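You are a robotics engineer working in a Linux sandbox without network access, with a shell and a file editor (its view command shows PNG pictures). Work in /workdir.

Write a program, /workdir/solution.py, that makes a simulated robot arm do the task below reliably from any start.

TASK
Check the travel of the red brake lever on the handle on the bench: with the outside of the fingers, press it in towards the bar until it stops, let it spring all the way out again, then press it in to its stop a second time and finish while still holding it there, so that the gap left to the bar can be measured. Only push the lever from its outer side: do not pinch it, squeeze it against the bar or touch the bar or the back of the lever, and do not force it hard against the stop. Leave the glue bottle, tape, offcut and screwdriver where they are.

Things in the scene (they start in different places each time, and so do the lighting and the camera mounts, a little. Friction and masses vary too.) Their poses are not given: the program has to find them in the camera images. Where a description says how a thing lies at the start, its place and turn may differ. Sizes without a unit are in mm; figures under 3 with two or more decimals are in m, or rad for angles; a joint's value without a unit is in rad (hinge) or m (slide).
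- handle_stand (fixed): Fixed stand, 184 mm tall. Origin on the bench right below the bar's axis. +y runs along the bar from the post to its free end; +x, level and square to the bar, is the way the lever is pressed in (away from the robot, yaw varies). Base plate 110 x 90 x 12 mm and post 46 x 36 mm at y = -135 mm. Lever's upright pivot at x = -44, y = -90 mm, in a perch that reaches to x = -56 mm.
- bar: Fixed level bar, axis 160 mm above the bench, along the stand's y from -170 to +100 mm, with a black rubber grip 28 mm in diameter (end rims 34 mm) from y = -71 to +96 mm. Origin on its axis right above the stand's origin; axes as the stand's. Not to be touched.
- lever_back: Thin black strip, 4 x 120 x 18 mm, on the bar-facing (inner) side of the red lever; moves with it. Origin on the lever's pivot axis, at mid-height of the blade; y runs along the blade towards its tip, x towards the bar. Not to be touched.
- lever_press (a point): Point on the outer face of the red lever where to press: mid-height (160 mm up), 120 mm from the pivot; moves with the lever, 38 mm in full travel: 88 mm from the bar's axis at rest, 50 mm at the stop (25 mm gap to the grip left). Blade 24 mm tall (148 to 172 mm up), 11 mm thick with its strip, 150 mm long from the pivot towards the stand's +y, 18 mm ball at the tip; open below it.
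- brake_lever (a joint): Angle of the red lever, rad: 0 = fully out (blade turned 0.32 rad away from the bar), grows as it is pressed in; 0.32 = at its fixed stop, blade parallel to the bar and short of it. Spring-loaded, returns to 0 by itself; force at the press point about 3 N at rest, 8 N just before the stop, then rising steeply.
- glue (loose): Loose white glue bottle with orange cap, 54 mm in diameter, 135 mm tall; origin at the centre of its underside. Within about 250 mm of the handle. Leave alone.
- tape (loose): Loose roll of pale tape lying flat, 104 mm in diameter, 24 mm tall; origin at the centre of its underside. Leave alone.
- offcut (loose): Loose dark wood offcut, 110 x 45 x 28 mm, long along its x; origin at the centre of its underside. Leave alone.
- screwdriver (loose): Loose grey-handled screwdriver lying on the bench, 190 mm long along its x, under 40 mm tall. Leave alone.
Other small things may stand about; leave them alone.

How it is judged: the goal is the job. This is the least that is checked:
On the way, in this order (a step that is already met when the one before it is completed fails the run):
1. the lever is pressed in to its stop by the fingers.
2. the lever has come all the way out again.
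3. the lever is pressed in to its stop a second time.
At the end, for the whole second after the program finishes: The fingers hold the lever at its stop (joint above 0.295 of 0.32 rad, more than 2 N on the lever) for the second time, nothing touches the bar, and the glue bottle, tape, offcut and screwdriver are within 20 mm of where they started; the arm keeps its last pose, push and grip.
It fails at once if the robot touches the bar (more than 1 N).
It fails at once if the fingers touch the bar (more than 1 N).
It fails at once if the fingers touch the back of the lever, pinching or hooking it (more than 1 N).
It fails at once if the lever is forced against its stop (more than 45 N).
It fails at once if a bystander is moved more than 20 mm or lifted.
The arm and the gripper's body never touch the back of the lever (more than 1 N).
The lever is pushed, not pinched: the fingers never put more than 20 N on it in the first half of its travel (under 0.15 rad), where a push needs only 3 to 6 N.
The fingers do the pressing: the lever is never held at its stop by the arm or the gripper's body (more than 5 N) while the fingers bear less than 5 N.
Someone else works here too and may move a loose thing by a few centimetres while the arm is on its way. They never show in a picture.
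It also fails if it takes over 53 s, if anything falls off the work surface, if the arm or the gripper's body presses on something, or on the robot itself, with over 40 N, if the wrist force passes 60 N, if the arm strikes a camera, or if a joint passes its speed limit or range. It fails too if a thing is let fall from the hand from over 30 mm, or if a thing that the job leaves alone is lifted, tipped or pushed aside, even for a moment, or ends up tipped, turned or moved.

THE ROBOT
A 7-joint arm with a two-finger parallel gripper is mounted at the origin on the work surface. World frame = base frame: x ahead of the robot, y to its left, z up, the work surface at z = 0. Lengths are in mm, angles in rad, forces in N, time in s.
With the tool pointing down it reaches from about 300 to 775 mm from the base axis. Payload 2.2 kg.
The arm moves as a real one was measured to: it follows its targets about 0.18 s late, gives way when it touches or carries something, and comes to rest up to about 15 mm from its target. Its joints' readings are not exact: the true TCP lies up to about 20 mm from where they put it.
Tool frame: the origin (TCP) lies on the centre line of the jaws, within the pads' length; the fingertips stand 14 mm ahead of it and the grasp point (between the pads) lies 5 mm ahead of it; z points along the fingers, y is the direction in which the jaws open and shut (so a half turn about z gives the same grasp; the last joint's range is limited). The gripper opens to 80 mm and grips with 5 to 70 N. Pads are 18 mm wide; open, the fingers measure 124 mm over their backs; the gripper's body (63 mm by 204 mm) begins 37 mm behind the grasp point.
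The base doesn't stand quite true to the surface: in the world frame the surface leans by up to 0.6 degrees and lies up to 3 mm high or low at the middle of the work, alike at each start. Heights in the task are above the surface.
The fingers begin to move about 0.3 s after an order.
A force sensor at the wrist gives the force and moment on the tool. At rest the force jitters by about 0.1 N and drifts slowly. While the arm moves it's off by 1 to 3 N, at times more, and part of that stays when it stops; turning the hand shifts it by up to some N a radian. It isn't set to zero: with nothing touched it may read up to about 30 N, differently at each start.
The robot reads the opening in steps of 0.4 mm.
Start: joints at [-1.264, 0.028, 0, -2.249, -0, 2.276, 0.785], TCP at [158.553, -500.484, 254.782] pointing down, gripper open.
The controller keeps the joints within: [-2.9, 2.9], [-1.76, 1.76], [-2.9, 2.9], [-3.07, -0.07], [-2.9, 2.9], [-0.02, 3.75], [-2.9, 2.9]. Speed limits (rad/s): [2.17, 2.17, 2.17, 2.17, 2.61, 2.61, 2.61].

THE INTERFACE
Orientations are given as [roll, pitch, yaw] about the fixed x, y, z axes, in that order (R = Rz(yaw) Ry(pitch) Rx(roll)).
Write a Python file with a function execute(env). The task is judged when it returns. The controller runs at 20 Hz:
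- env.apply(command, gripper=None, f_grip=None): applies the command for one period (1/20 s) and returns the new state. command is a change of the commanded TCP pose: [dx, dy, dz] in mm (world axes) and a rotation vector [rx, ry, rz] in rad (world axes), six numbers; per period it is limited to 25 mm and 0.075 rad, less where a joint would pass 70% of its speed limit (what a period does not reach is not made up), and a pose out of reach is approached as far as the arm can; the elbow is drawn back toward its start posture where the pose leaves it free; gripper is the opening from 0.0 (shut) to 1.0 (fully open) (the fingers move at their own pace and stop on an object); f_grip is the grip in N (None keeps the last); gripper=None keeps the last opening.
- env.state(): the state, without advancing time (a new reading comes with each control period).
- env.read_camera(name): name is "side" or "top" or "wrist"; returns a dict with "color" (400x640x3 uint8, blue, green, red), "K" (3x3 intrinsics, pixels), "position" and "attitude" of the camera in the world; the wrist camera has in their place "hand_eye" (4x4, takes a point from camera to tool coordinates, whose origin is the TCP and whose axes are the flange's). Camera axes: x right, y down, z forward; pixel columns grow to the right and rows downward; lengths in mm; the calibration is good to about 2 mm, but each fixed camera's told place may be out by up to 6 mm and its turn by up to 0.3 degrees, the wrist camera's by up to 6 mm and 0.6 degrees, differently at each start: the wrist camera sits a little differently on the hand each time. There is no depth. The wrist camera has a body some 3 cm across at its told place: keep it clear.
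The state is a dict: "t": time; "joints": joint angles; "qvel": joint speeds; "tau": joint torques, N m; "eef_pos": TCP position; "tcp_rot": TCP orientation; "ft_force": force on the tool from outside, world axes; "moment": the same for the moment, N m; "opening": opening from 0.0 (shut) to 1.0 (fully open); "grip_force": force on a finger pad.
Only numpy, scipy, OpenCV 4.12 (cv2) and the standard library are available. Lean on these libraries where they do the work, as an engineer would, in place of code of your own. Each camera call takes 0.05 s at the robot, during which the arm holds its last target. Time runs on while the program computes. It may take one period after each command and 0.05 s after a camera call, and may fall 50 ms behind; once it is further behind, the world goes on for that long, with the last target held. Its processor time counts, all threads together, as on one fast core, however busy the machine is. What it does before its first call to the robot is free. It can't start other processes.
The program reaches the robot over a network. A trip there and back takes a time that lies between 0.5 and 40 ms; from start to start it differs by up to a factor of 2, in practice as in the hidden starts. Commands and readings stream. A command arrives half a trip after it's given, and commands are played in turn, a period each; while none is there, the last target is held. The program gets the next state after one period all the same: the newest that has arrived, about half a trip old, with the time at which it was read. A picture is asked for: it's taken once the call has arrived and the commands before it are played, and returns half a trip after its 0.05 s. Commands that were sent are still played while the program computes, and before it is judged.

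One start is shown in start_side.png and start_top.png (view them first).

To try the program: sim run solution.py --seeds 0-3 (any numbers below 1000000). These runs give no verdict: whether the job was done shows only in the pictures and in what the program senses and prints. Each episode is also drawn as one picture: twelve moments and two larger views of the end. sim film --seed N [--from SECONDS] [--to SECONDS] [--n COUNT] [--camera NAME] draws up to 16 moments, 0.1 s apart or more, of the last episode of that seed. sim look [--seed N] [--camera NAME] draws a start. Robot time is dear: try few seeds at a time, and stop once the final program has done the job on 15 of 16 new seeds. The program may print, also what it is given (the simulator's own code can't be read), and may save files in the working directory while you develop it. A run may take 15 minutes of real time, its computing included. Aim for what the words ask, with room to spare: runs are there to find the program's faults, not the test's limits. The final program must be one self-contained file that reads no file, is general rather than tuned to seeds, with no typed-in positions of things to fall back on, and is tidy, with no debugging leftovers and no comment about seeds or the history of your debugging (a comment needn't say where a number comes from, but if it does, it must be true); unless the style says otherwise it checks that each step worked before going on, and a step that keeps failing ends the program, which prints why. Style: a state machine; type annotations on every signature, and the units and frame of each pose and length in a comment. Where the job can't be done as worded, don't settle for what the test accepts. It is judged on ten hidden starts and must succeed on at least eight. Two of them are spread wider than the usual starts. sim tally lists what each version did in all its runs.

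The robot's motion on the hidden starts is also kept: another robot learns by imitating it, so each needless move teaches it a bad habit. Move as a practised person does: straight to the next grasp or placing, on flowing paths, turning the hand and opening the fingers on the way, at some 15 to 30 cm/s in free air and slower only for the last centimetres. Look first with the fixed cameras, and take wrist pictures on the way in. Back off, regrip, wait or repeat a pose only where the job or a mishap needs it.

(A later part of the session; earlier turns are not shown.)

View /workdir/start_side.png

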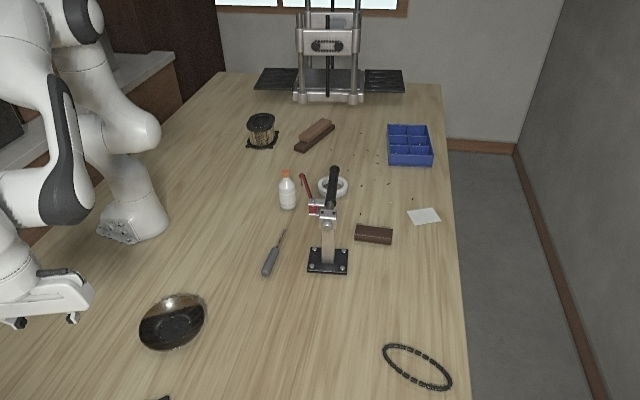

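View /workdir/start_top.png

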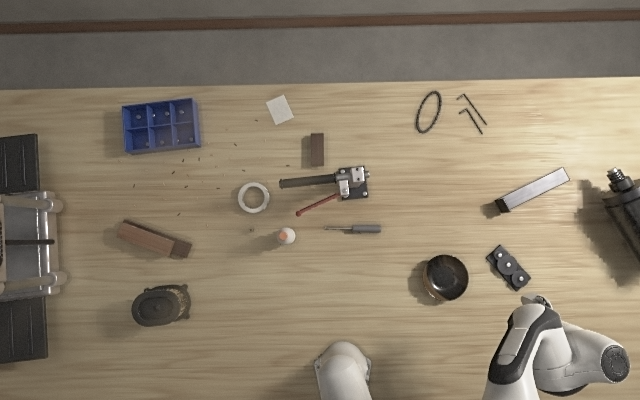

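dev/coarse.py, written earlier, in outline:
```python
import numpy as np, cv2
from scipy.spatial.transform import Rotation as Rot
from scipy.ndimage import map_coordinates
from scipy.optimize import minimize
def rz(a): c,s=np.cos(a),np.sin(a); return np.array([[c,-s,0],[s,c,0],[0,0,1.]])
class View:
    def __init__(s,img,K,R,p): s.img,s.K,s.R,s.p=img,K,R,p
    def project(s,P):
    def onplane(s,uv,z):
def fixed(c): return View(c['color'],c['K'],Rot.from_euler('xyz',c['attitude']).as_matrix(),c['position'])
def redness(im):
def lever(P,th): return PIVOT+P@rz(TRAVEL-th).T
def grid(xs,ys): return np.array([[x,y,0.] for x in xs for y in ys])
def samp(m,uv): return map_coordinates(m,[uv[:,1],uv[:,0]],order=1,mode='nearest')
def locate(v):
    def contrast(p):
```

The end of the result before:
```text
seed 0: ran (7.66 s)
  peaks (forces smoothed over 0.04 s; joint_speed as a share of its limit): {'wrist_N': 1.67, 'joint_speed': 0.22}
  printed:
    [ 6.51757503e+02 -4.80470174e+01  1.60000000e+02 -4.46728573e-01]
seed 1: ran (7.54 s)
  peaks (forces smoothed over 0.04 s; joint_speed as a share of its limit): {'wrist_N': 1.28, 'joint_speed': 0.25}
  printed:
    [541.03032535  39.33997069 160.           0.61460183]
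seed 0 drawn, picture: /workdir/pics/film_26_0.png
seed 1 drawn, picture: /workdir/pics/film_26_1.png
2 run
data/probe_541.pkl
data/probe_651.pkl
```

```bash
cd /workdir; cat > dev/see.py <<'E'
import pickle,cv2,numpy as np
from scipy.spatial.transform import Rotation as Rot
np.set_printoptions(precision=2,suppress=True,linewidth=200)
for k in (651,541):
    d=pickle.load(open(f'data/probe_{k}.pkl','rb'))
    ims=[p['cam']['color'] for p in d['pics'][1:]]
    cv2.imwrite(f'pics/p{k}.png',np.vstack([np.hstack(ims[i:i+2]) for i in range(0,8,2)]))
    for p in d['pics']: print(p['name'],p['s0']['t'],p['s1']['t'],p['s0']['eef_pos'],p['s1']['eef_pos'])
    for l in d['log'][::3]: print(l['t'],l['cmd'],l['eef_pos']-l['cmd'],(Rot.from_euler('xyz',l['tcp_rot'])*Rot.from_rotvec(l['Rc']).inv()).as_rotvec()*57.3,l['ft_force'],round(l['opening'],2))
E
python3 dev/see.py
```

View /workdir/pics/p651.png

View /workdir/pics/p541.png

View /workdir/pics/film_26_1.png

```text
wrist 0.1333 0.1333 [ 158.68 -500.77  255.63] [ 158.68 -500.77  255.63]
wrist 2.3333 2.4167 [ 436.56 -112.54  253.88] [449.57 -93.12 254.49]
wrist 2.7167 2.7917 [482.94 -50.52 252.83] [492.18 -39.1  252.66]
wrist 3.0917 3.175 [519.05  -4.36 250.72] [525.34   4.38 250.69]
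wrist 4.175 4.25 [540.9   20.18 249.09] [540.93  20.12 249.01]
wrist 4.75 4.8333 [540.41  21.14 238.7 ] [541.17  21.87 232.  ]
wrist 6.1333 6.2083 [538.19  24.62 180.84] [538.21  24.56 180.78]
side 6.2083 6.2833 [538.21  24.56 180.78] [538.19  24.5  180.72]
top 6.2833 6.35 [538.19  24.5  180.72] [538.22  24.52 180.7 ]
0.1833 [ 158.99 -500.34  255.63] [-0.34 -0.41 -0.02] [ 0.    0.   -0.05] [ 2.57  4.6  -7.48] 1.0
0.3333 [ 163.6  -494.14  255.56] [-4.86 -6.62  0.13] [-0.01 -0.   -0.7 ] [ 2.18  4.44 -7.49] 1.0
0.4833 [ 173.24 -481.18  255.42] [-11.49 -18.39  -0.  ] [ 0.03  0.   -1.75] [ 2.12  4.15 -7.59] 0.99
0.6333 [ 187.33 -462.23  255.22] [-16.23 -30.48  -2.12] [ 0.36  0.11 -2.58] [ 1.5   4.77 -8.15] 0.83
0.7833 [ 205.29 -438.09  254.96] [-19.69 -39.46  -3.68] [ 0.77  0.31 -3.09] [ 0.63  4.26 -7.44] 0.65
0.9333 [ 226.53 -409.51  254.65] [-22.81 -46.03  -3.31] [ 1.01  0.59 -3.3 ] [ 1.55  3.63 -9.11] 0.47
1.0833 [ 250.48 -377.3   254.3 ] [-25.67 -51.24  -2.3 ] [ 0.94  0.92 -3.47] [ 1.4   5.6  -6.98] 0.28
1.2333 [ 276.56 -342.23  253.92] [-27.5  -54.61  -1.8 ] [ 0.84  1.11 -3.73] [ 1.67  4.88 -7.87] 0.09
1.3833 [ 304.18 -305.07  253.52] [-28.52 -56.3   -1.56] [ 0.78  1.15 -3.99] [ 2.49  6.39 -7.49] 0.0
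1.5333 [ 332.78 -266.62  253.1 ] [-29.4  -56.67  -1.36] [ 0.7   1.17 -4.18] [ 0.24  5.36 -8.38] 0.0
1.6833 [ 361.76 -227.64  252.68] [-30.19 -56.03  -1.07] [ 0.54  1.16 -4.27] [ 0.89  4.09 -7.97] 0.0
1.8333 [ 390.54 -188.93  252.26] [-30.79 -54.47  -0.74] [ 0.34  1.12 -4.25] [ 1.09  4.91 -7.55] 0.0
1.9833 [ 418.56 -151.25  251.85] [-33.22 -51.52  -0.94] [-0.03  1.01 -4.16] [ 1.36  3.78 -7.48] 0.0
2.1333 [ 445.22 -115.4   251.46] [-38.58 -47.28  -0.31] [-0.66  0.75 -3.99] [ 0.15  4.77 -7.09] 0.0
2.2833 [469.94 -82.14 251.1 ] [-41.15 -42.49   2.17] [-0.89  0.28 -3.82] [ 1.95  6.15 -7.07] 0.0
2.5167 [492.15 -52.27 250.78] [-29.59 -22.19   3.42] [-0.09 -0.3  -2.39] [ 0.44  5.05 -7.88] 0.0
2.6667 [511.27 -26.56 250.5 ] [-34.13 -30.63   2.45] [ 0.1  -0.34 -3.03] [ 0.19  3.74 -8.13] 0.0
2.8917 [526.71  -5.8  250.27] [-23.51 -18.61   1.75] [ 0.2  -0.7  -1.69] [ 0.94  3.91 -7.05] 0.0
3.0417 [537.89   9.25 250.11] [-22.79 -18.69   0.73] [ 0.31 -0.82 -1.65] [ 0.31  4.03 -6.73] 0.0
3.275 [544.24  17.79 250.02] [-13.1   -4.84   0.37] [ 0.51 -0.81 -0.32] [ 0.81  4.63 -7.04] 0.0
3.425 [545.5   19.48 250.  ] [-9.13 -0.7  -0.15] [ 0.62 -0.72  0.15] [-0.05  4.02 -7.55] 0.0
3.575 [545.5   19.48 250.  ] [-6.03  1.45 -0.44] [ 0.71 -0.65  0.41] [ 0.27  4.11 -7.87] 0.0
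3.725 [545.5   19.48 250.  ] [-5.07  1.32 -0.68] [ 0.68 -0.6   0.39] [-0.01  3.9  -8.02] 0.0
3.875 [545.5   19.48 250.  ] [-4.83  0.86 -0.69] [ 0.6  -0.59  0.36] [ 0.28  3.85 -7.8 ] 0.0
4.025 [545.5   19.48 250.  ] [-4.7   0.79 -0.8 ] [ 0.51 -0.59  0.36] [ 0.02  4.2  -7.79] 0.0
4.175 [545.5   19.48 250.  ] [-4.6   0.7  -0.91] [ 0.44 -0.58  0.36] [ 0.16  4.09 -7.75] 0.0
4.4 [544.96  19.75 245.75] [-4.    0.39  3.15] [ 0.34 -0.57  0.37] [ 0.04  4.13 -7.95] 0.0
4.55 [543.56  20.42 234.88] [-2.76 -0.29 12.83] [ 0.31 -0.44  0.38] [ 0.62  4.36 -7.57] 0.0
4.7 [541.67  21.32 220.23] [-1.51 -0.54 21.6 ] [0.41 0.1  0.43] [-0.08  3.37 -6.87] 0.0
4.9333 [539.66  22.28 204.64] [ 1.8   0.42 18.33] [0.86 0.52 0.48] [ 0.94  4.89 -7.79] 0.0
5.0833 [537.9   23.13 190.94] [ 3.4   0.11 20.66] [0.97 0.61 0.46] [ 0.38  3.85 -8.2 ] 0.0
5.2333 [536.74  23.68 181.96] [ 3.09  0.35 16.85] [0.97 0.62 0.45] [ 0.73  3.28 -7.81] 0.0
5.3833 [536.49  23.8  180.  ] [1.83 1.07 7.39] [0.98 0.68 0.46] [ 0.12  4.44 -7.87] 0.0
5.5333 [536.49  23.8  180.  ] [1.37 1.41 1.82] [0.97 0.73 0.46] [ 0.45  3.73 -7.92] 0.0
5.6833 [536.49  23.8  180.  ] [1.59 1.25 1.33] [0.87 0.68 0.47] [ 0.4   3.94 -7.51] 0.0
5.8333 [536.49  23.8  180.  ] [1.65 1.11 1.15] [0.75 0.66 0.49] [ 0.42  3.97 -7.78] 0.0
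5.9833 [536.49  23.8  180.  ] [1.67 1.   0.97] [0.65 0.66 0.5 ] [ 0.45  4.   -7.54] 0.0
6.1333 [536.49  23.8  180.  ] [1.71 0.81 0.84] [0.55 0.65 0.51] [ 0.23  4.08 -7.9 ] 0.0
wrist 0.1167 0.1167 [ 158.63 -500.78  255.62] [ 158.63 -500.78  255.62]
wrist 2.3167 2.3833 [ 366.04 -144.44  250.59] [ 372.01 -130.07  250.58]
wrist 2.6833 2.75 [388.46 -85.48 251.11] [392.99 -75.51 251.43]
wrist 3.05 3.1167 [410.02 -43.01 251.3 ] [413.61 -36.76 251.17]
wrist 4.1167 4.175 [424.53 -17.92 250.1 ] [424.52 -17.95 250.13]
wrist 4.675 4.7417 [428.01 -19.47 239.34] [428.42 -20.16 233.55]
wrist 6.0417 6.1083 [424.51 -24.51 181.91] [424.51 -24.53 181.92]
side 6.1083 6.175 [424.51 -24.53 181.92] [424.51 -24.56 181.94]
top 6.175 6.2333 [424.51 -24.56 181.94] [424.52 -24.52 181.94]
0.1667 [ 158.86 -500.39  255.62] [-0.21 -0.38  0.02] [ 0.  -0.  -0.1] [ 0.57 -4.42 -1.92] 1.0
0.3167 [ 162.1  -494.66  255.55] [-3.36 -6.07  0.07] [ 0.   -0.   -1.48] [ 0.4  -4.57 -1.76] 1.0
0.4667 [ 168.86 -482.7   255.41] [ -7.18 -16.84  -0.07] [ 0.04  0.   -4.03] [ 0.3  -4.45 -1.37] 0.99
0.6167 [ 178.75 -465.21  255.21] [ -9.05 -27.57  -2.25] [ 0.38  0.13 -6.35] [-0.09 -4.34 -2.47] 0.82
0.7667 [ 191.36 -442.91  254.95] [-10.66 -35.5   -3.71] [ 0.79  0.35 -8.1 ] [ 0.89 -4.05 -2.68] 0.64
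0.9167 [ 206.28 -416.53  254.64] [-12.34 -41.39  -3.27] [ 1.01  0.62 -9.51] [-0.32 -4.23 -2.55] 0.45
1.0667 [ 223.1  -386.8   254.29] [-13.89 -46.01  -2.33] [  0.97   0.92 -10.6 ] [-0.61 -4.73 -1.8 ] 0.27
1.2167 [ 241.41 -354.42  253.91] [-15.33 -49.4   -1.9 ] [  0.77   1.31 -11.39] [ 0.81 -3.92 -2.18] 0.08
1.3667 [ 260.81 -320.11  253.51] [-16.28 -51.51  -1.77] [  0.53   1.63 -11.97] [ 2.28 -3.2  -0.56] 0.0
1.5167 [ 280.88 -284.61  253.09] [-16.54 -52.13  -1.66] [  0.41   1.73 -12.41] [ 1.49 -4.78 -1.36] 0.0
1.6667 [ 301.23 -248.63  252.67] [-16.6  -51.63  -1.39] [  0.25   1.73 -12.63] [-0.78 -1.72 -2.18] 0.0
1.8167 [ 321.45 -212.89  252.25] [-16.6  -50.23  -1.13] [  0.05   1.68 -12.63] [ 1.62 -1.75 -0.78] 0.0
1.9667 [ 341.12 -178.11  251.85] [-16.52 -47.95  -0.89] [ -0.16   1.61 -12.41] [ 1.1  -1.03 -1.36] 0.0
2.1167 [ 359.84 -145.01  251.46] [-16.26 -44.94  -0.64] [ -0.37   1.5  -11.94] [ 0.48 -1.88 -2.6 ] 0.0
2.2667 [ 377.2  -114.31  251.1 ] [-16.13 -41.19  -0.48] [ -0.6    1.31 -11.26] [ 2.6  -2.39 -1.13] 0.0
2.4833 [392.79 -86.73 250.78] [-14.02 -25.15  -0.16] [-1.1   0.87 -8.07] [ 2.13 -1.18 -2.46] 0.0
2.6333 [406.21 -63.   250.5 ] [-20.66 -29.54   0.41] [-1.35  0.52 -8.7 ] [ 0.78 -2.18 -1.31] 0.0
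2.85 [417.06 -43.82 250.27] [-17.58 -18.16   1.36] [-1.35  0.11 -6.19] [ 1.37 -1.58 -1.79] 0.0
3.0 [424.91 -29.93 250.11] [-17.61 -17.78   1.28] [-1.1   0.01 -6.02] [-0.28 -2.42 -2.26] 0.0
3.2167 [429.37 -22.05 250.02] [-11.41  -6.94   0.78] [-0.63 -0.01 -3.73] [ 1.28 -1.14 -2.42] 0.0
3.3667 [430.26 -20.48 250.  ] [-8.27 -1.52  0.21] [-0.42  0.04 -2.56] [ 0.03 -1.6  -2.34] 0.0
3.5167 [430.26 -20.48 250.  ] [-6.21  2.51 -0.14] [-0.23  0.08 -1.85] [ 0.19 -1.29 -2.08] 0.0
3.6667 [430.26 -20.48 250.  ] [-5.71  3.14 -0.15] [-0.02  0.08 -1.73] [ 0.65 -1.52 -2.22] 0.0
3.8167 [430.26 -20.48 250.  ] [-5.69  2.77 -0.03] [ 0.07  0.07 -1.67] [ 0.79 -1.37 -2.5 ] 0.0
3.9667 [430.26 -20.48 250.  ] [-5.72  2.56  0.07] [ 0.12  0.06 -1.54] [ 0.56 -1.44 -2.35] 0.0
4.1167 [430.26 -20.48 250.  ] [-5.73  2.56  0.1 ] [ 0.16  0.07 -1.4 ] [ 0.55 -1.41 -2.17] 0.0
4.325 [429.76 -20.83 245.75] [-5.21  2.84  4.33] [ 0.21  0.07 -1.24] [ 0.32 -1.48 -2.2 ] 0.0
4.475 [428.49 -21.73 234.88] [-3.2   3.54 13.8 ] [ 0.24  0.01 -1.12] [ 0.25 -1.9  -1.66] 0.0
4.625 [426.78 -22.94 220.23] [ 0.58  3.92 22.53] [ 0.31 -0.01 -0.99] [ 1.44 -1.94 -1.11] 0.0
4.8417 [424.96 -24.22 204.64] [ 3.15  3.12 19.31] [ 0.44  0.2  -0.89] [ 0.93 -1.53 -1.85] 0.0
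4.9917 [423.36 -25.35 190.94] [ 4.05  3.14 20.71] [ 0.49  0.29 -0.81] [ 0.22 -2.17 -1.  ] 0.0
5.1417 [422.31 -26.09 181.96] [ 3.6   2.72 16.7 ] [ 0.49  0.28 -0.71] [ 0.96 -1.95 -1.38] 0.0
5.2917 [422.09 -26.25 180.  ] [2.43 1.94 7.54] [ 0.51  0.35 -0.62] [ 0.04 -2.38 -2.38] 0.0
5.4417 [422.09 -26.25 180.  ] [2.14 1.57 2.23] [ 0.56  0.44 -0.57] [ 0.56 -2.05 -2.06] 0.0
5.5917 [422.09 -26.25 180.  ] [2.33 1.64 1.78] [ 0.57  0.41 -0.52] [ 0.42 -1.77 -1.86] 0.0
5.7417 [422.09 -26.25 180.  ] [2.4  1.78 1.83] [ 0.58  0.39 -0.46] [ 0.17 -1.76 -1.65] 0.0
5.8917 [422.09 -26.25 180.  ] [2.41 1.77 1.87] [ 0.59  0.39 -0.43] [ 0.11 -1.88 -1.75] 0.0
6.0417 [422.09 -26.25 180.  ] [2.43 1.74 1.91] [ 0.59  0.38 -0.39] [ 0.16 -1.97 -1.61] 0.0
```

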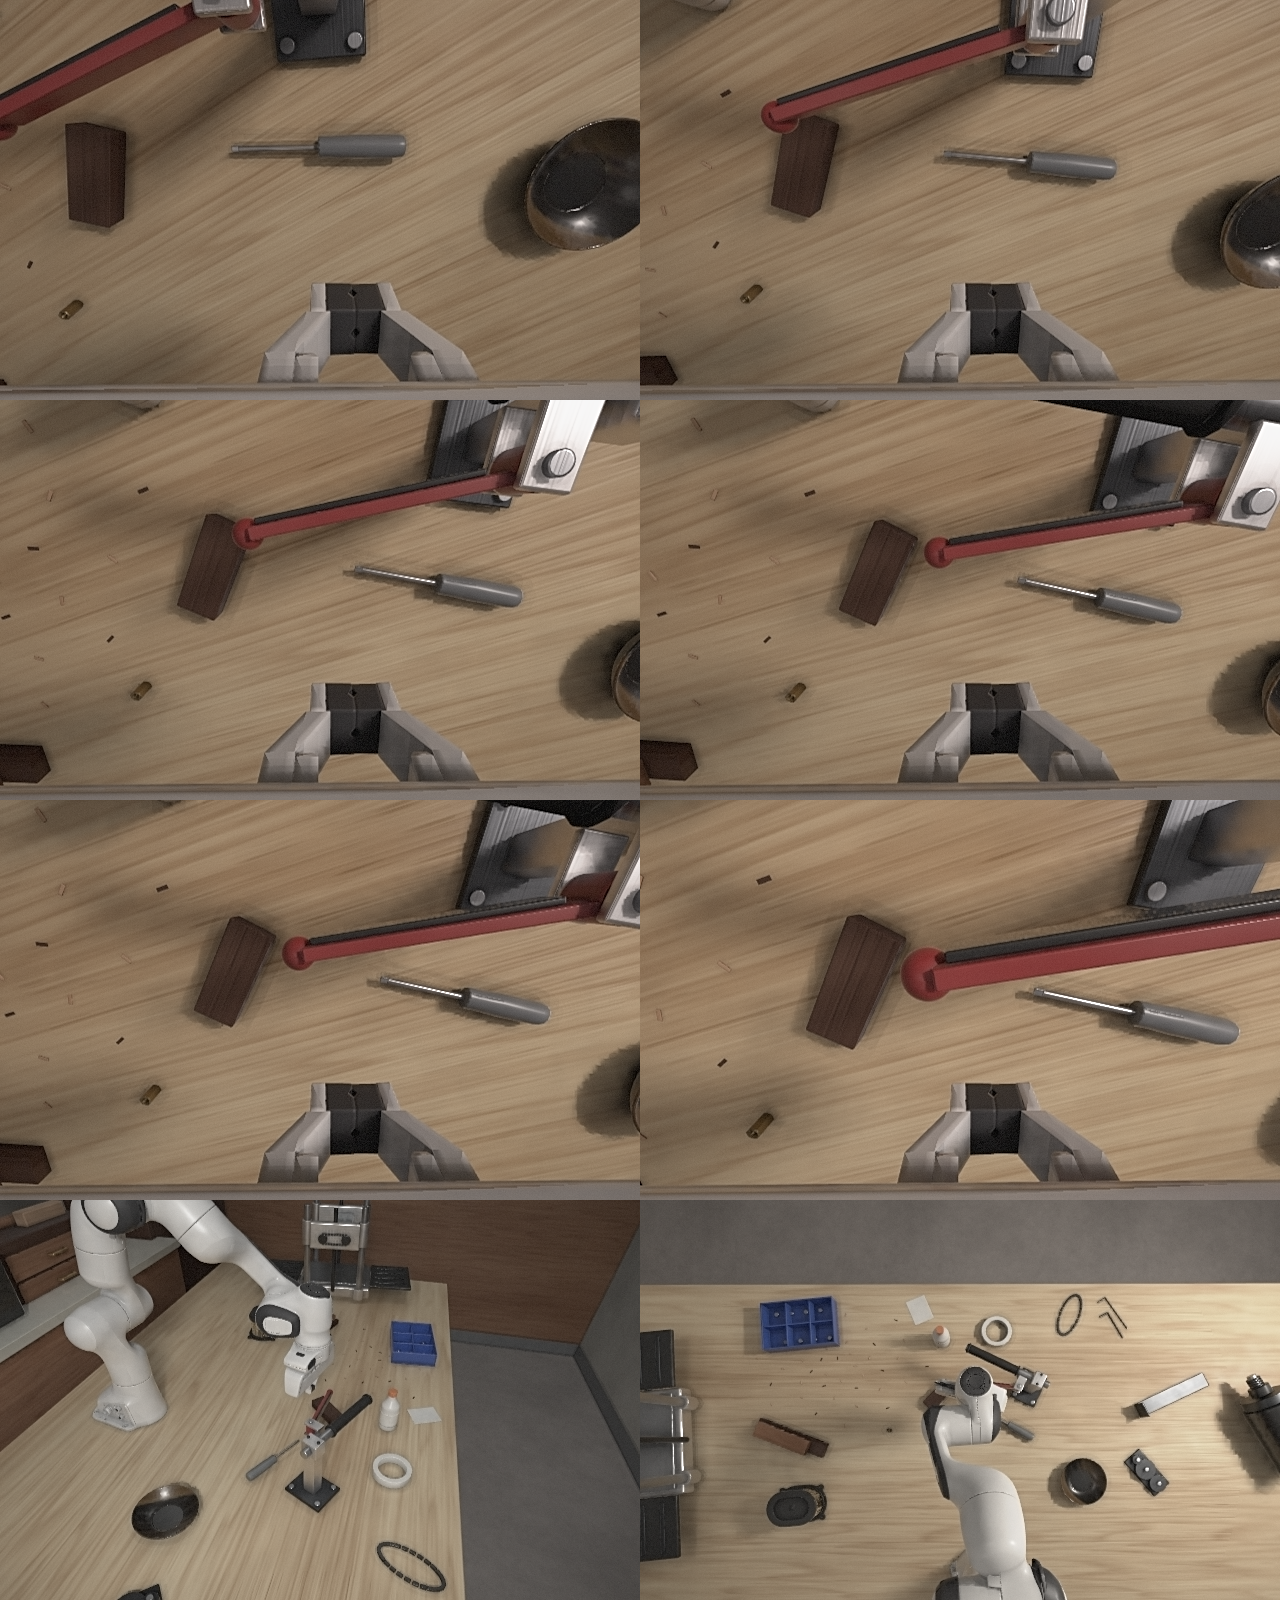

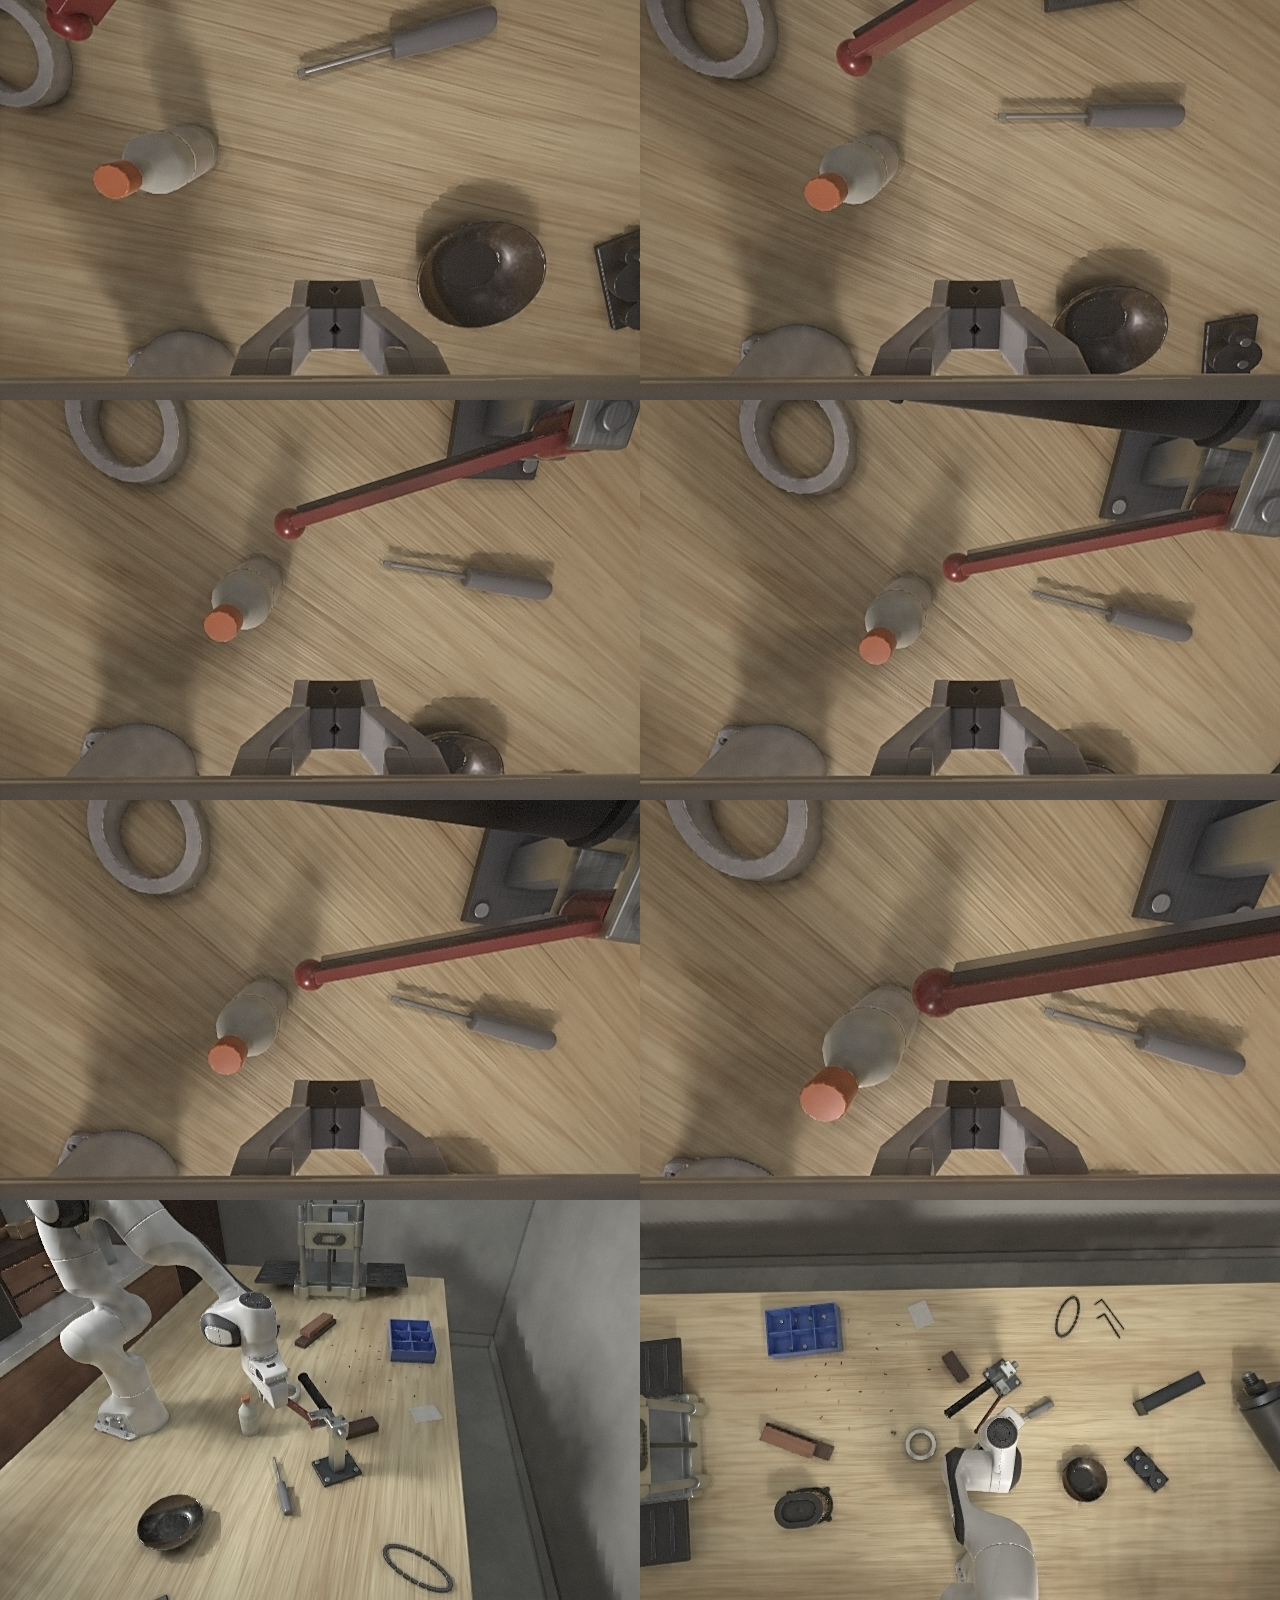

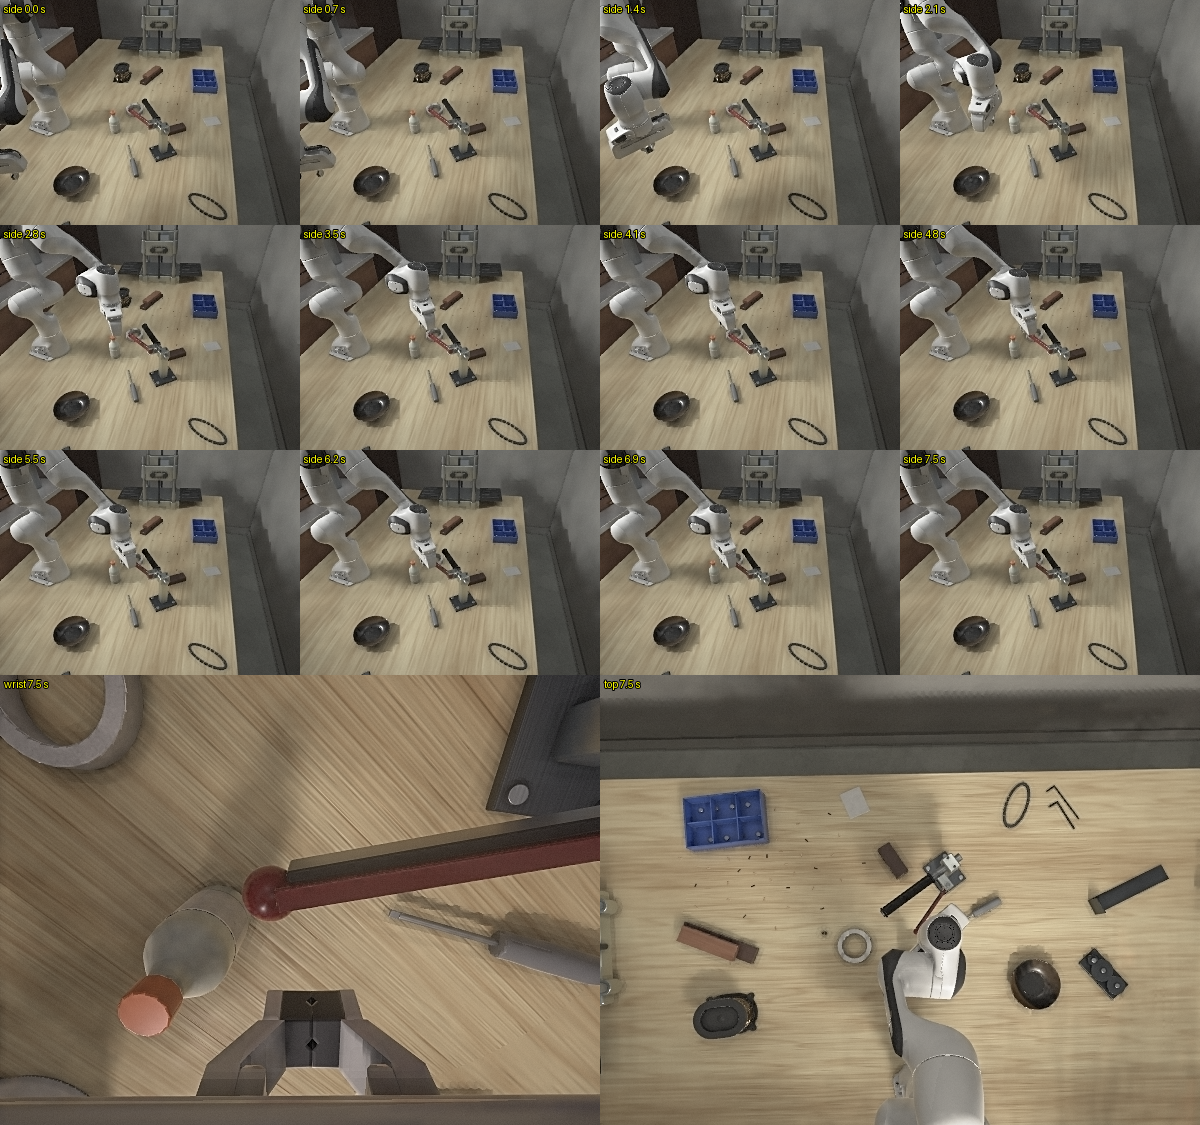

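```bash
cd /workdir; cat > dev/fing.py <<'E'
import pickle,glob,os,cv2,numpy as np
fs=sorted(glob.glob('data/start_*.pkl'),key=os.path.getmtime)
ds=[pickle.load(open(f,'rb'))['wrist'] for f in fs]
d=ds[0]; T=np.linalg.inv(d['hand_eye'])
def pr(P): q=d['K']@(T[:3,:3]@P+T[:3,3]); return q[:2]/q[2]
ims=[]
for i,e in enumerate(ds):
    m=cv2.resize(e['color'],None,fx=2,fy=2,interpolation=cv2.INTER_CUBIC); m=(255*(m/255.)**.7).astype(np.uint8)
    for s in(-1,1):
        for P in([9,40*s,14],[9,40*s,-4],[-9,40*s,-4]): cv2.circle(m,tuple(np.round(pr(np.array(P))*2+.5).astype(int)),2,(0,0,255),-1)
    ims.append(np.hstack([m[490:760,340:540],m[490:760,860:1060]]))
cv2.imwrite('pics/t.png',np.vstack([np.hstack(ims[i:i+4]) for i in range(0,24,4)]))
print(np.array([e['hand_eye'][:3,3] for e in ds]).std(0))
E
python3 dev/fing.py
```

View /workdir/pics/t.png

```text
[0.00218133 0.00238926 0.00082685]
```

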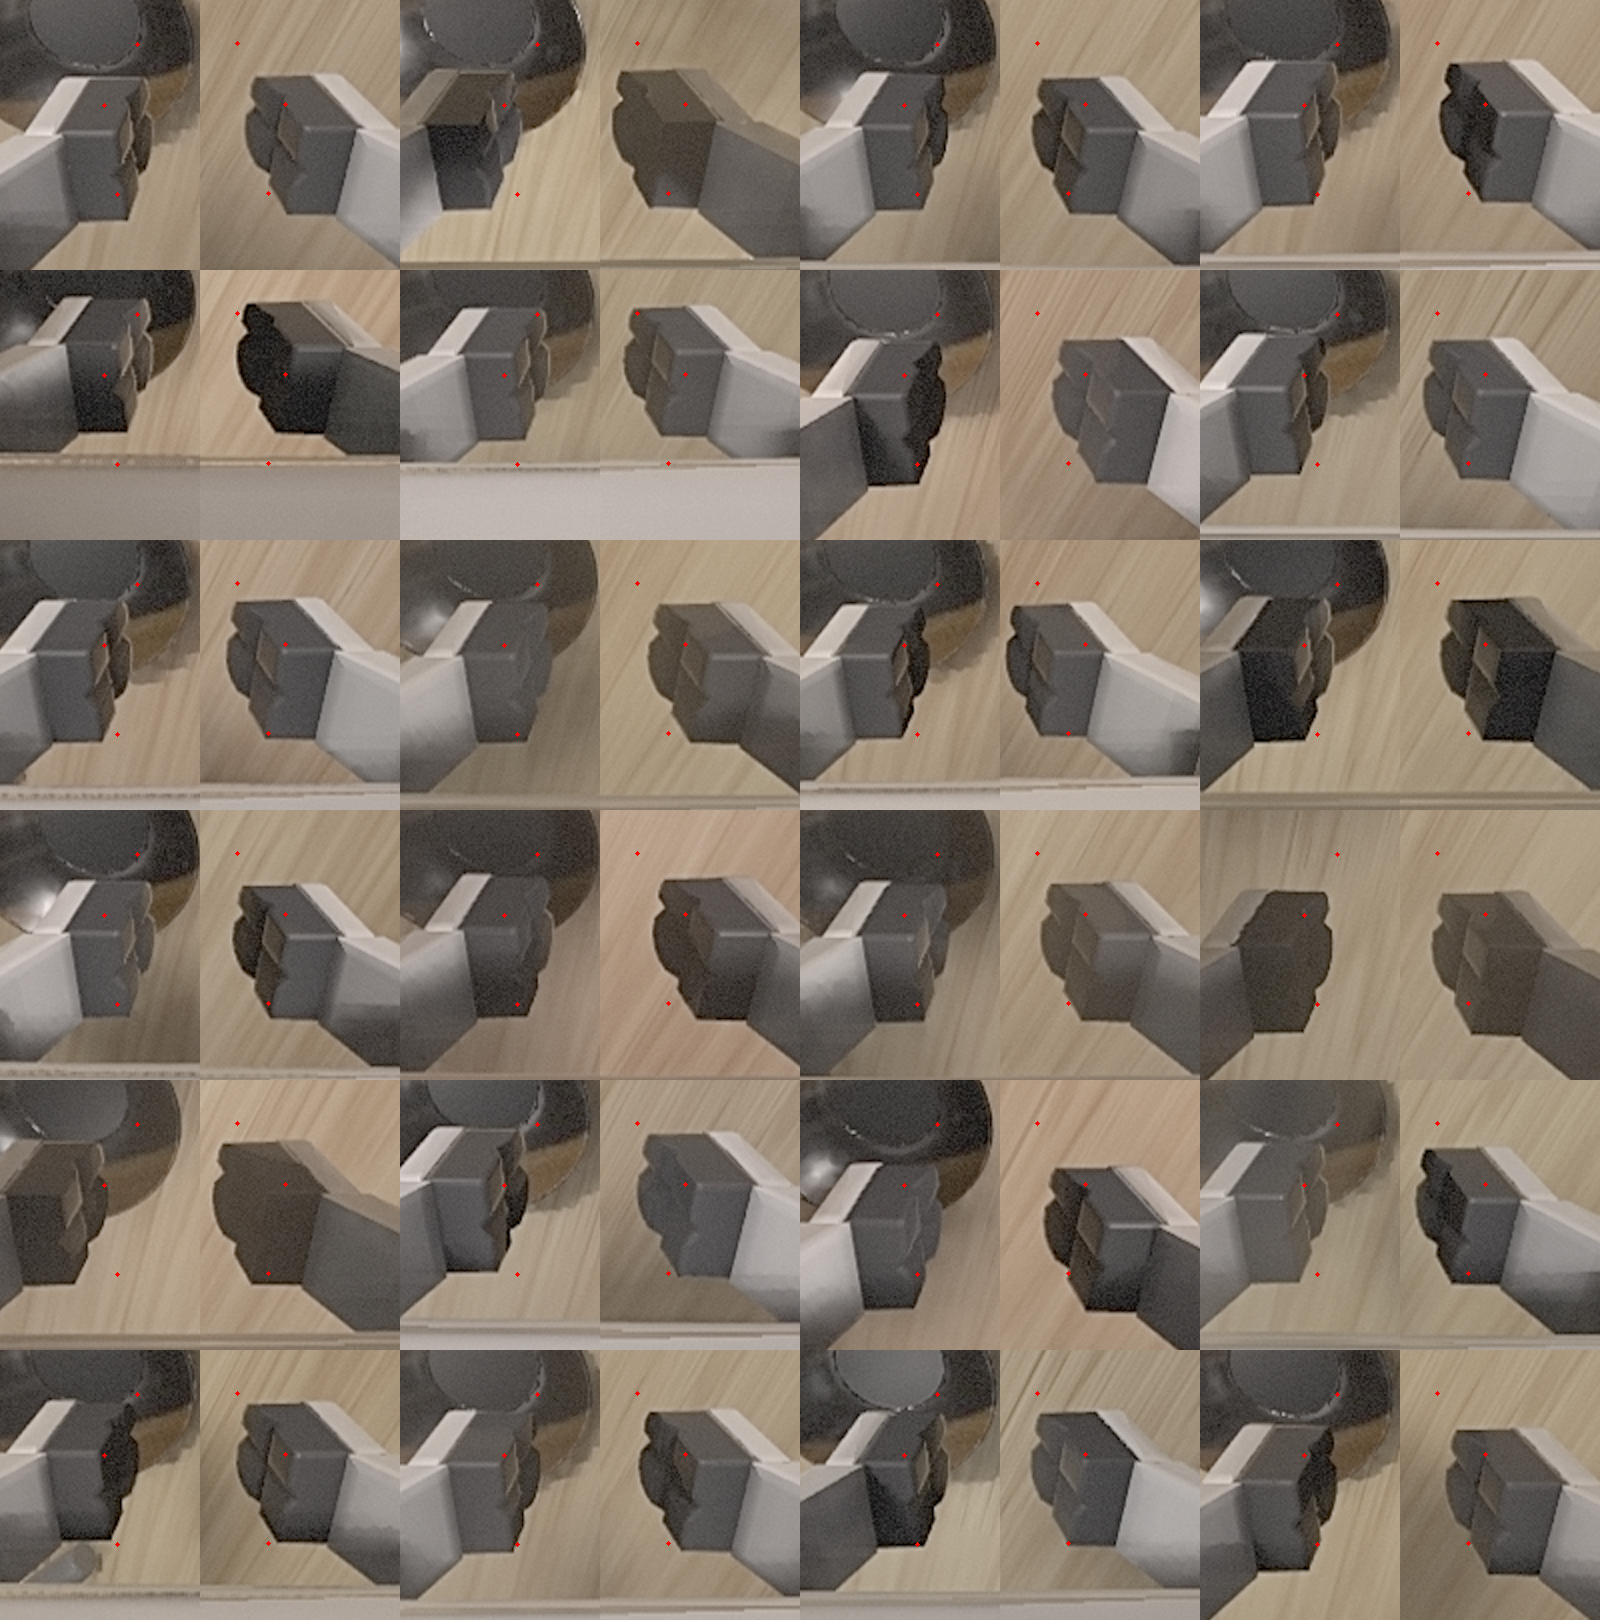

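```bash
cd /workdir; cat > dev/fine.py <<'E'
import sys; sys.path.insert(0,'dev')
from coarse import *
import pickle,time
from scipy.optimize import least_squares
np.set_printoptions(precision=2,suppress=True,linewidth=200)
def wview(pic,delta):
    s0,s1,c=pic['s0'],pic['s1'],pic['cam']
    u=(s1['t']-delta-s0['t'])/(s1['t']-s0['t'])
    R0,R1=Rot.from_euler('xyz',s0['tcp_rot']),Rot.from_euler('xyz',s1['tcp_rot'])
    R=(Rot.from_rotvec(u*(R1*R0.inv()).as_rotvec())*R0).as_matrix(); p=s0['eef_pos']+u*(s1['eef_pos']-s0['eef_pos'])
    return View(c['color'],c['K'],R@c['hand_eye'][:3,:3],p+R@c['hand_eye'][:3,3])
PHI=np.linspace(-1.7,1.7,20); BY=np.linspace(30,135,20); GY=np.linspace(-55,85,12)
def outline(x,eye,bx=-2,by=150):
    R=rz(x[3]); e=(eye-x[:3])@R; L=rz(TRAVEL-x[4]); el=(e-PIVOT)@L
    c=np.array([bx,by,0.]); d=c-el; d/=np.linalg.norm(d); t=np.array([0,1.,0])-d*d[1]; t/=np.linalg.norm(t)
    N=np.r_[np.outer(np.cos(PHI),t)+np.outer(np.sin(PHI),np.cross(d,t)),np.tile([-1.,0,0],(20,1))]
    P=np.r_[c+9*N[:20],np.c_[np.full(20,-6.),BY,np.full(20,12. if el[0]>-6 else -12.)]]
    a=np.arctan2(e[2],e[0])+np.repeat([-1,1],12)*np.arccos(14/np.hypot(e[0],e[2]))
    G=np.c_[np.cos(a),0*a,np.sin(a)]
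    return np.r_[PIVOT+P@L.T,14*G+np.outer(np.tile(GY,2),[0,1,0])]@R.T+x[:3],np.r_[N@L.T,G]@R.T
def colours(v,uv): return cv2.remap(v.img,uv.astype(np.float32),None,cv2.INTER_LINEAR,borderMode=cv2.BORDER_REPLICATE).astype(np.float32)
def edges(v,x,reach):
    P,N=outline(x,v.p); uv=v.project(P); n=v.project(P+N)-uv; n/=np.linalg.norm(n,axis=1)[:,None]
    k=np.arange(-reach,reach+1.); c=colours(v,uv[:,None]+k[:,None]*n[:,None]); b,g,r=c[...,0],c[...,1],c[...,2]
    f=np.r_[(r-g-abs(g-b))[:40],-g[40:]]
    from scipy.ndimage import gaussian_filter1d
    d=-gaussian_filter1d(f,1.2,axis=1,order=1,mode='nearest'); i=d[:,1:-1].argmax(1)+1; j=np.arange(len(i))
    a,m,z=d[j,i-1],d[j,i],d[j,i+1]; off=k[i]+np.clip(.5*(a-z)/np.minimum(a-2*m+z,-1e-6),-.5,.5)
    q=uv+off[:,None]*n; ok=(m>3)&(q>3).all(1)&(q<[636,370]).all(1)
    return q,n,ok,m
def snap(v,x):
    g=np.arange(-36,37,3.); S=grid(g,g); P,N=outline(x,v.p); P,N=P[:40],N[:40]
    def f(Q):
        c=colours(v,v.project(S[:,None]+Q)); b,g,r=c[...,0],c[...,1],c[...,2]; return (r-g-2*abs(g-b))/(r+g+b+30)
    sc=(f(P-3.5*N)-f(P+3.5*N)).mean(1); y=x.copy(); y[:3]+=S[sc.argmax()]; return y,sc.max()
def fit(vs,x0,x,extra=False):
    sig=np.array([15,15,15,.04,1e-4])
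    for reach in(10,5,4):
        E=[edges(v,x,reach) for v in vs]
        def res(y):
            return np.concatenate([((v.project(outline(y,v.p,*y[5:])[0])-q)*n).sum(1)[ok] for v,(q,n,ok,_) in zip(vs,E)]+[(y[:5]-x0)/sig])
        r=least_squares(res,np.r_[x[:5],-2,150] if extra else x,loss='soft_l1',f_scale=.7,x_scale='jac',max_nfev=15); x=r.x
    return x,np.median(abs(r.fun)),[(int(e[2][:20].sum()),int(e[2][20:40].sum()),int(e[2][40:].sum())) for e in E]
if __name__=='__main__':
  for k in(651,541):
    d=pickle.load(open(f'data/probe_{k}.pkl','rb')); x0=np.r_[d['p'],0]; print(x0)
    for delta in(0,.025,.05,.075):
        vs=[wview(p,delta) for p in d['pics'][2:7]]
        x,sc=snap(vs[2],x0); x,_,_=fit(vs[2:3],x0,x)
        print(delta,'all',*fit(vs,x0,x))
        for i,v in enumerate(vs):
            y,sc=snap(v,x0); print('   ',i,round(sc,2),*fit([v],x0,y))
    vs=[wview(p,.05) for p in d['pics'][2:7]]
    print('extra',*fit(vs,x0,x,True))
    x=fit(vs,x0,x)[0]; ims=[]
    for v in vs[1:]:
        m=v.img.copy()
        for u in v.project(outline(x,v.p)[0]): cv2.circle(m,tuple(np.round(u).astype(int)),1,(0,255,0),-1)
        ims.append(m)
    cv2.imwrite(f'pics/p{k}.png',np.vstack([np.hstack(ims[:2]),np.hstack(ims[2:])]))
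E
python3 dev/fine.py
```

View /workdir/pics/p541.png

```text
[651.76 -48.05 160.    -0.45   0.  ]
0 all [651.23 -55.9  167.94  -0.42   0.  ] 1.2796965976880972 [(5, 0, 0), (10, 0, 0), (20, 20, 1), (20, 20, 3), (20, 16, 0)]
    0 0.24 [670.86 -10.06 117.97  -0.4   -0.  ] 0.878304300189649 [(20, 20, 0)]
    1 0.28 [655.49 -43.37 150.37  -0.43  -0.  ] 0.2488204679665311 [(20, 20, 0)]
    2 0.3 [649.71 -54.76 156.35  -0.43   0.  ] 0.3169696738703901 [(20, 20, 3)]
    3 0.29 [649.67 -53.14 149.74  -0.43  -0.  ] 0.2307235056578366 [(20, 20, 2)]
    4 0.3 [648.1  -52.57 158.44  -0.43  -0.  ] 0.2437285696716117 [(20, 18, 0)]
0.025 all [651.37 -55.81 167.97  -0.42   0.  ] 1.3093236534985897 [(9, 0, 0), (11, 20, 0), (20, 20, 1), (20, 20, 2), (20, 16, 0)]
    0 0.24 [667.86 -15.35 118.02  -0.4   -0.  ] 0.860196459168872 [(20, 20, 0)]
    1 0.28 [653.36 -46.72 150.48  -0.43  -0.  ] 0.22438619683085667 [(20, 20, 0)]
    2 0.3 [649.72 -54.69 156.37  -0.43   0.  ] 0.3797100093107645 [(20, 20, 3)]
    3 0.3 [649.34 -53.62 151.65  -0.43  -0.  ] 0.23707488737170831 [(20, 20, 2)]
    4 0.3 [648.18 -52.38 158.33  -0.43  -0.  ] 0.2865775194989818 [(20, 18, 0)]
0.05 all [651.33 -55.65 168.72  -0.42   0.  ] 1.080484919346628 [(20, 20, 0), (20, 20, 0), (20, 20, 2), (20, 20, 1), (20, 16, 0)]
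    0 0.26 [664.41 -21.82 120.4   -0.41  -0.  ] 0.9539797211869543 [(20, 20, 0)]
    1 0.28 [651.37 -50.6  152.77  -0.43  -0.  ] 0.23967623842133604 [(20, 20, 0)]
    2 0.3 [649.7  -54.65 156.39  -0.43   0.  ] 0.3185485973942667 [(20, 20, 3)]
    3 0.3 [649.32 -53.96 154.34  -0.43  -0.  ] 0.30569294976680733 [(20, 20, 2)]
    4 0.3 [648.16 -52.49 158.58  -0.43  -0.  ] 0.24296750432810807 [(20, 18, 0)]
0.075 all [649.7  -54.82 161.2   -0.43   0.  ] 1.0156769183697392 [(20, 17, 0), (20, 20, 0), (20, 20, 1), (20, 20, 1), (20, 17, 0)]
    0 0.27 [661.66 -26.21 119.02  -0.42  -0.  ] 0.7931177546454484 [(20, 20, 0)]
    1 0.28 [649.28 -53.56 152.02  -0.44  -0.  ] 0.2407653366366998 [(20, 20, 0)]
    2 0.3 [649.67 -54.59 156.49  -0.43   0.  ] 0.28569328158959223 [(20, 20, 3)]
    3 0.3 [649.03 -54.29 156.35  -0.43  -0.  ] 0.24308281411284535 [(20, 20, 2)]
    4 0.3 [648.17 -52.62 158.88  -0.43  -0.  ] 0.30497159176976346 [(20, 18, 0)]
extra [655.06 -33.77 174.23  -0.43   0.    -2.   150.  ] 0.3558561221627537 [(0, 20, 0), (0, 17, 0), (0, 19, 3), (0, 19, 0), (0, 18, 0)]
[541.03  39.34 160.     0.61   0.  ]
0 all [543.51  25.44 154.92   0.63   0.  ] 1.2685853163967538 [(0, 0, 0), (6, 0, 0), (20, 20, 7), (20, 20, 4), (19, 19, 0)]
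    0 0.14 [543.9   46.51 154.62   0.68  -0.  ] 0.19625045908240243 [(20, 11, 0)]
    1 0.18 [543.05  36.45 140.25   0.66  -0.  ] 0.3601253196295982 [(20, 20, 0)]
    2 0.22 [543.56  25.07 152.94   0.63  -0.  ] 0.452777057285933 [(20, 20, 7)]
    3 0.22 [547.77  26.74 165.47   0.64  -0.  ] 0.5131263437064933 [(20, 20, 10)]
    4 0.2 [541.34  26.75 154.81   0.63  -0.  ] 0.29394817230530335 [(20, 19, 0)]
0.025 all [543.6   25.94 156.75   0.63   0.  ] 1.1315489495424829 [(3, 0, 0), (11, 0, 0), (20, 20, 4), (20, 20, 4), (20, 18, 0)]
    0 0.15 [544.07  40.39 154.27   0.67  -0.  ] 0.227003328884648 [(20, 11, 0)]
    1 0.19 [542.35  32.9  140.11   0.65  -0.  ] 0.3774105130407563 [(20, 20, 0)]
    2 0.22 [543.62  24.98 152.89   0.63  -0.  ] 0.47179702501515397 [(20, 20, 7)]
    3 0.22 [547.62  27.03 167.72   0.64  -0.  ] 0.5146748895294896 [(20, 20, 10)]
    4 0.2 [541.58  26.83 155.44   0.63  -0.  ] 0.3165931523366373 [(20, 19, 0)]
0.05 all [545.69  26.99 164.5    0.63   0.  ] 0.8196900272244617 [(20, 0, 0), (20, 20, 0), (20, 20, 2), (20, 20, 3), (20, 17, 0)]
    0 0.15 [544.05  34.74 152.86   0.65  -0.  ] 0.1924987937724485 [(20, 11, 0)]
    1 0.2 [541.61  29.06 139.54   0.64  -0.  ] 0.37184020947429175 [(20, 20, 0)]
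    2 0.22 [543.84  24.87 153.66   0.63  -0.  ] 0.4656338430968891 [(20, 20, 6)]
    3 0.22 [543.56  25.43 155.29   0.63  -0.  ] 0.40912302455709915 [(20, 20, 5)]
    4 0.2 [541.57  26.75 155.28   0.63  -0.  ] 0.36695603982870817 [(20, 19, 0)]
0.075 all [543.98  25.54 157.94   0.63   0.  ] 1.0342005168461574 [(20, 11, 0), (20, 20, 0), (20, 20, 3), (20, 20, 5), (20, 18, 0)]
    0 0.16 [544.2   28.26 152.84   0.63  -0.  ] 0.212767592344831 [(20, 11, 0)]
    1 0.21 [540.8   25.48 139.39   0.63  -0.  ] 0.32778560638083987 [(20, 20, 0)]
    2 0.22 [543.54  24.92 152.51   0.63  -0.  ] 0.4113881634391404 [(20, 20, 6)]
    3 0.22 [542.52  25.44 154.32   0.63  -0.  ] 0.38012933651849884 [(20, 20, 5)]
    4 0.2 [541.76  26.82 155.72   0.63  -0.  ] 0.45106312594362524 [(20, 19, 0)]
extra [535.26  35.03 167.     0.62   0.    -2.   150.  ] 0.3732239546360396 [(0, 13, 0), (0, 18, 0), (0, 20, 4), (0, 20, 3), (0, 19, 0)]
/workdir/dev/fine.py:18: RuntimeWarning: invalid value encountered in arccos
  a=np.arctan2(e[2],e[0])+np.repeat([-1,1],12)*np.arccos(14/np.hypot(e[0],e[2]))
```

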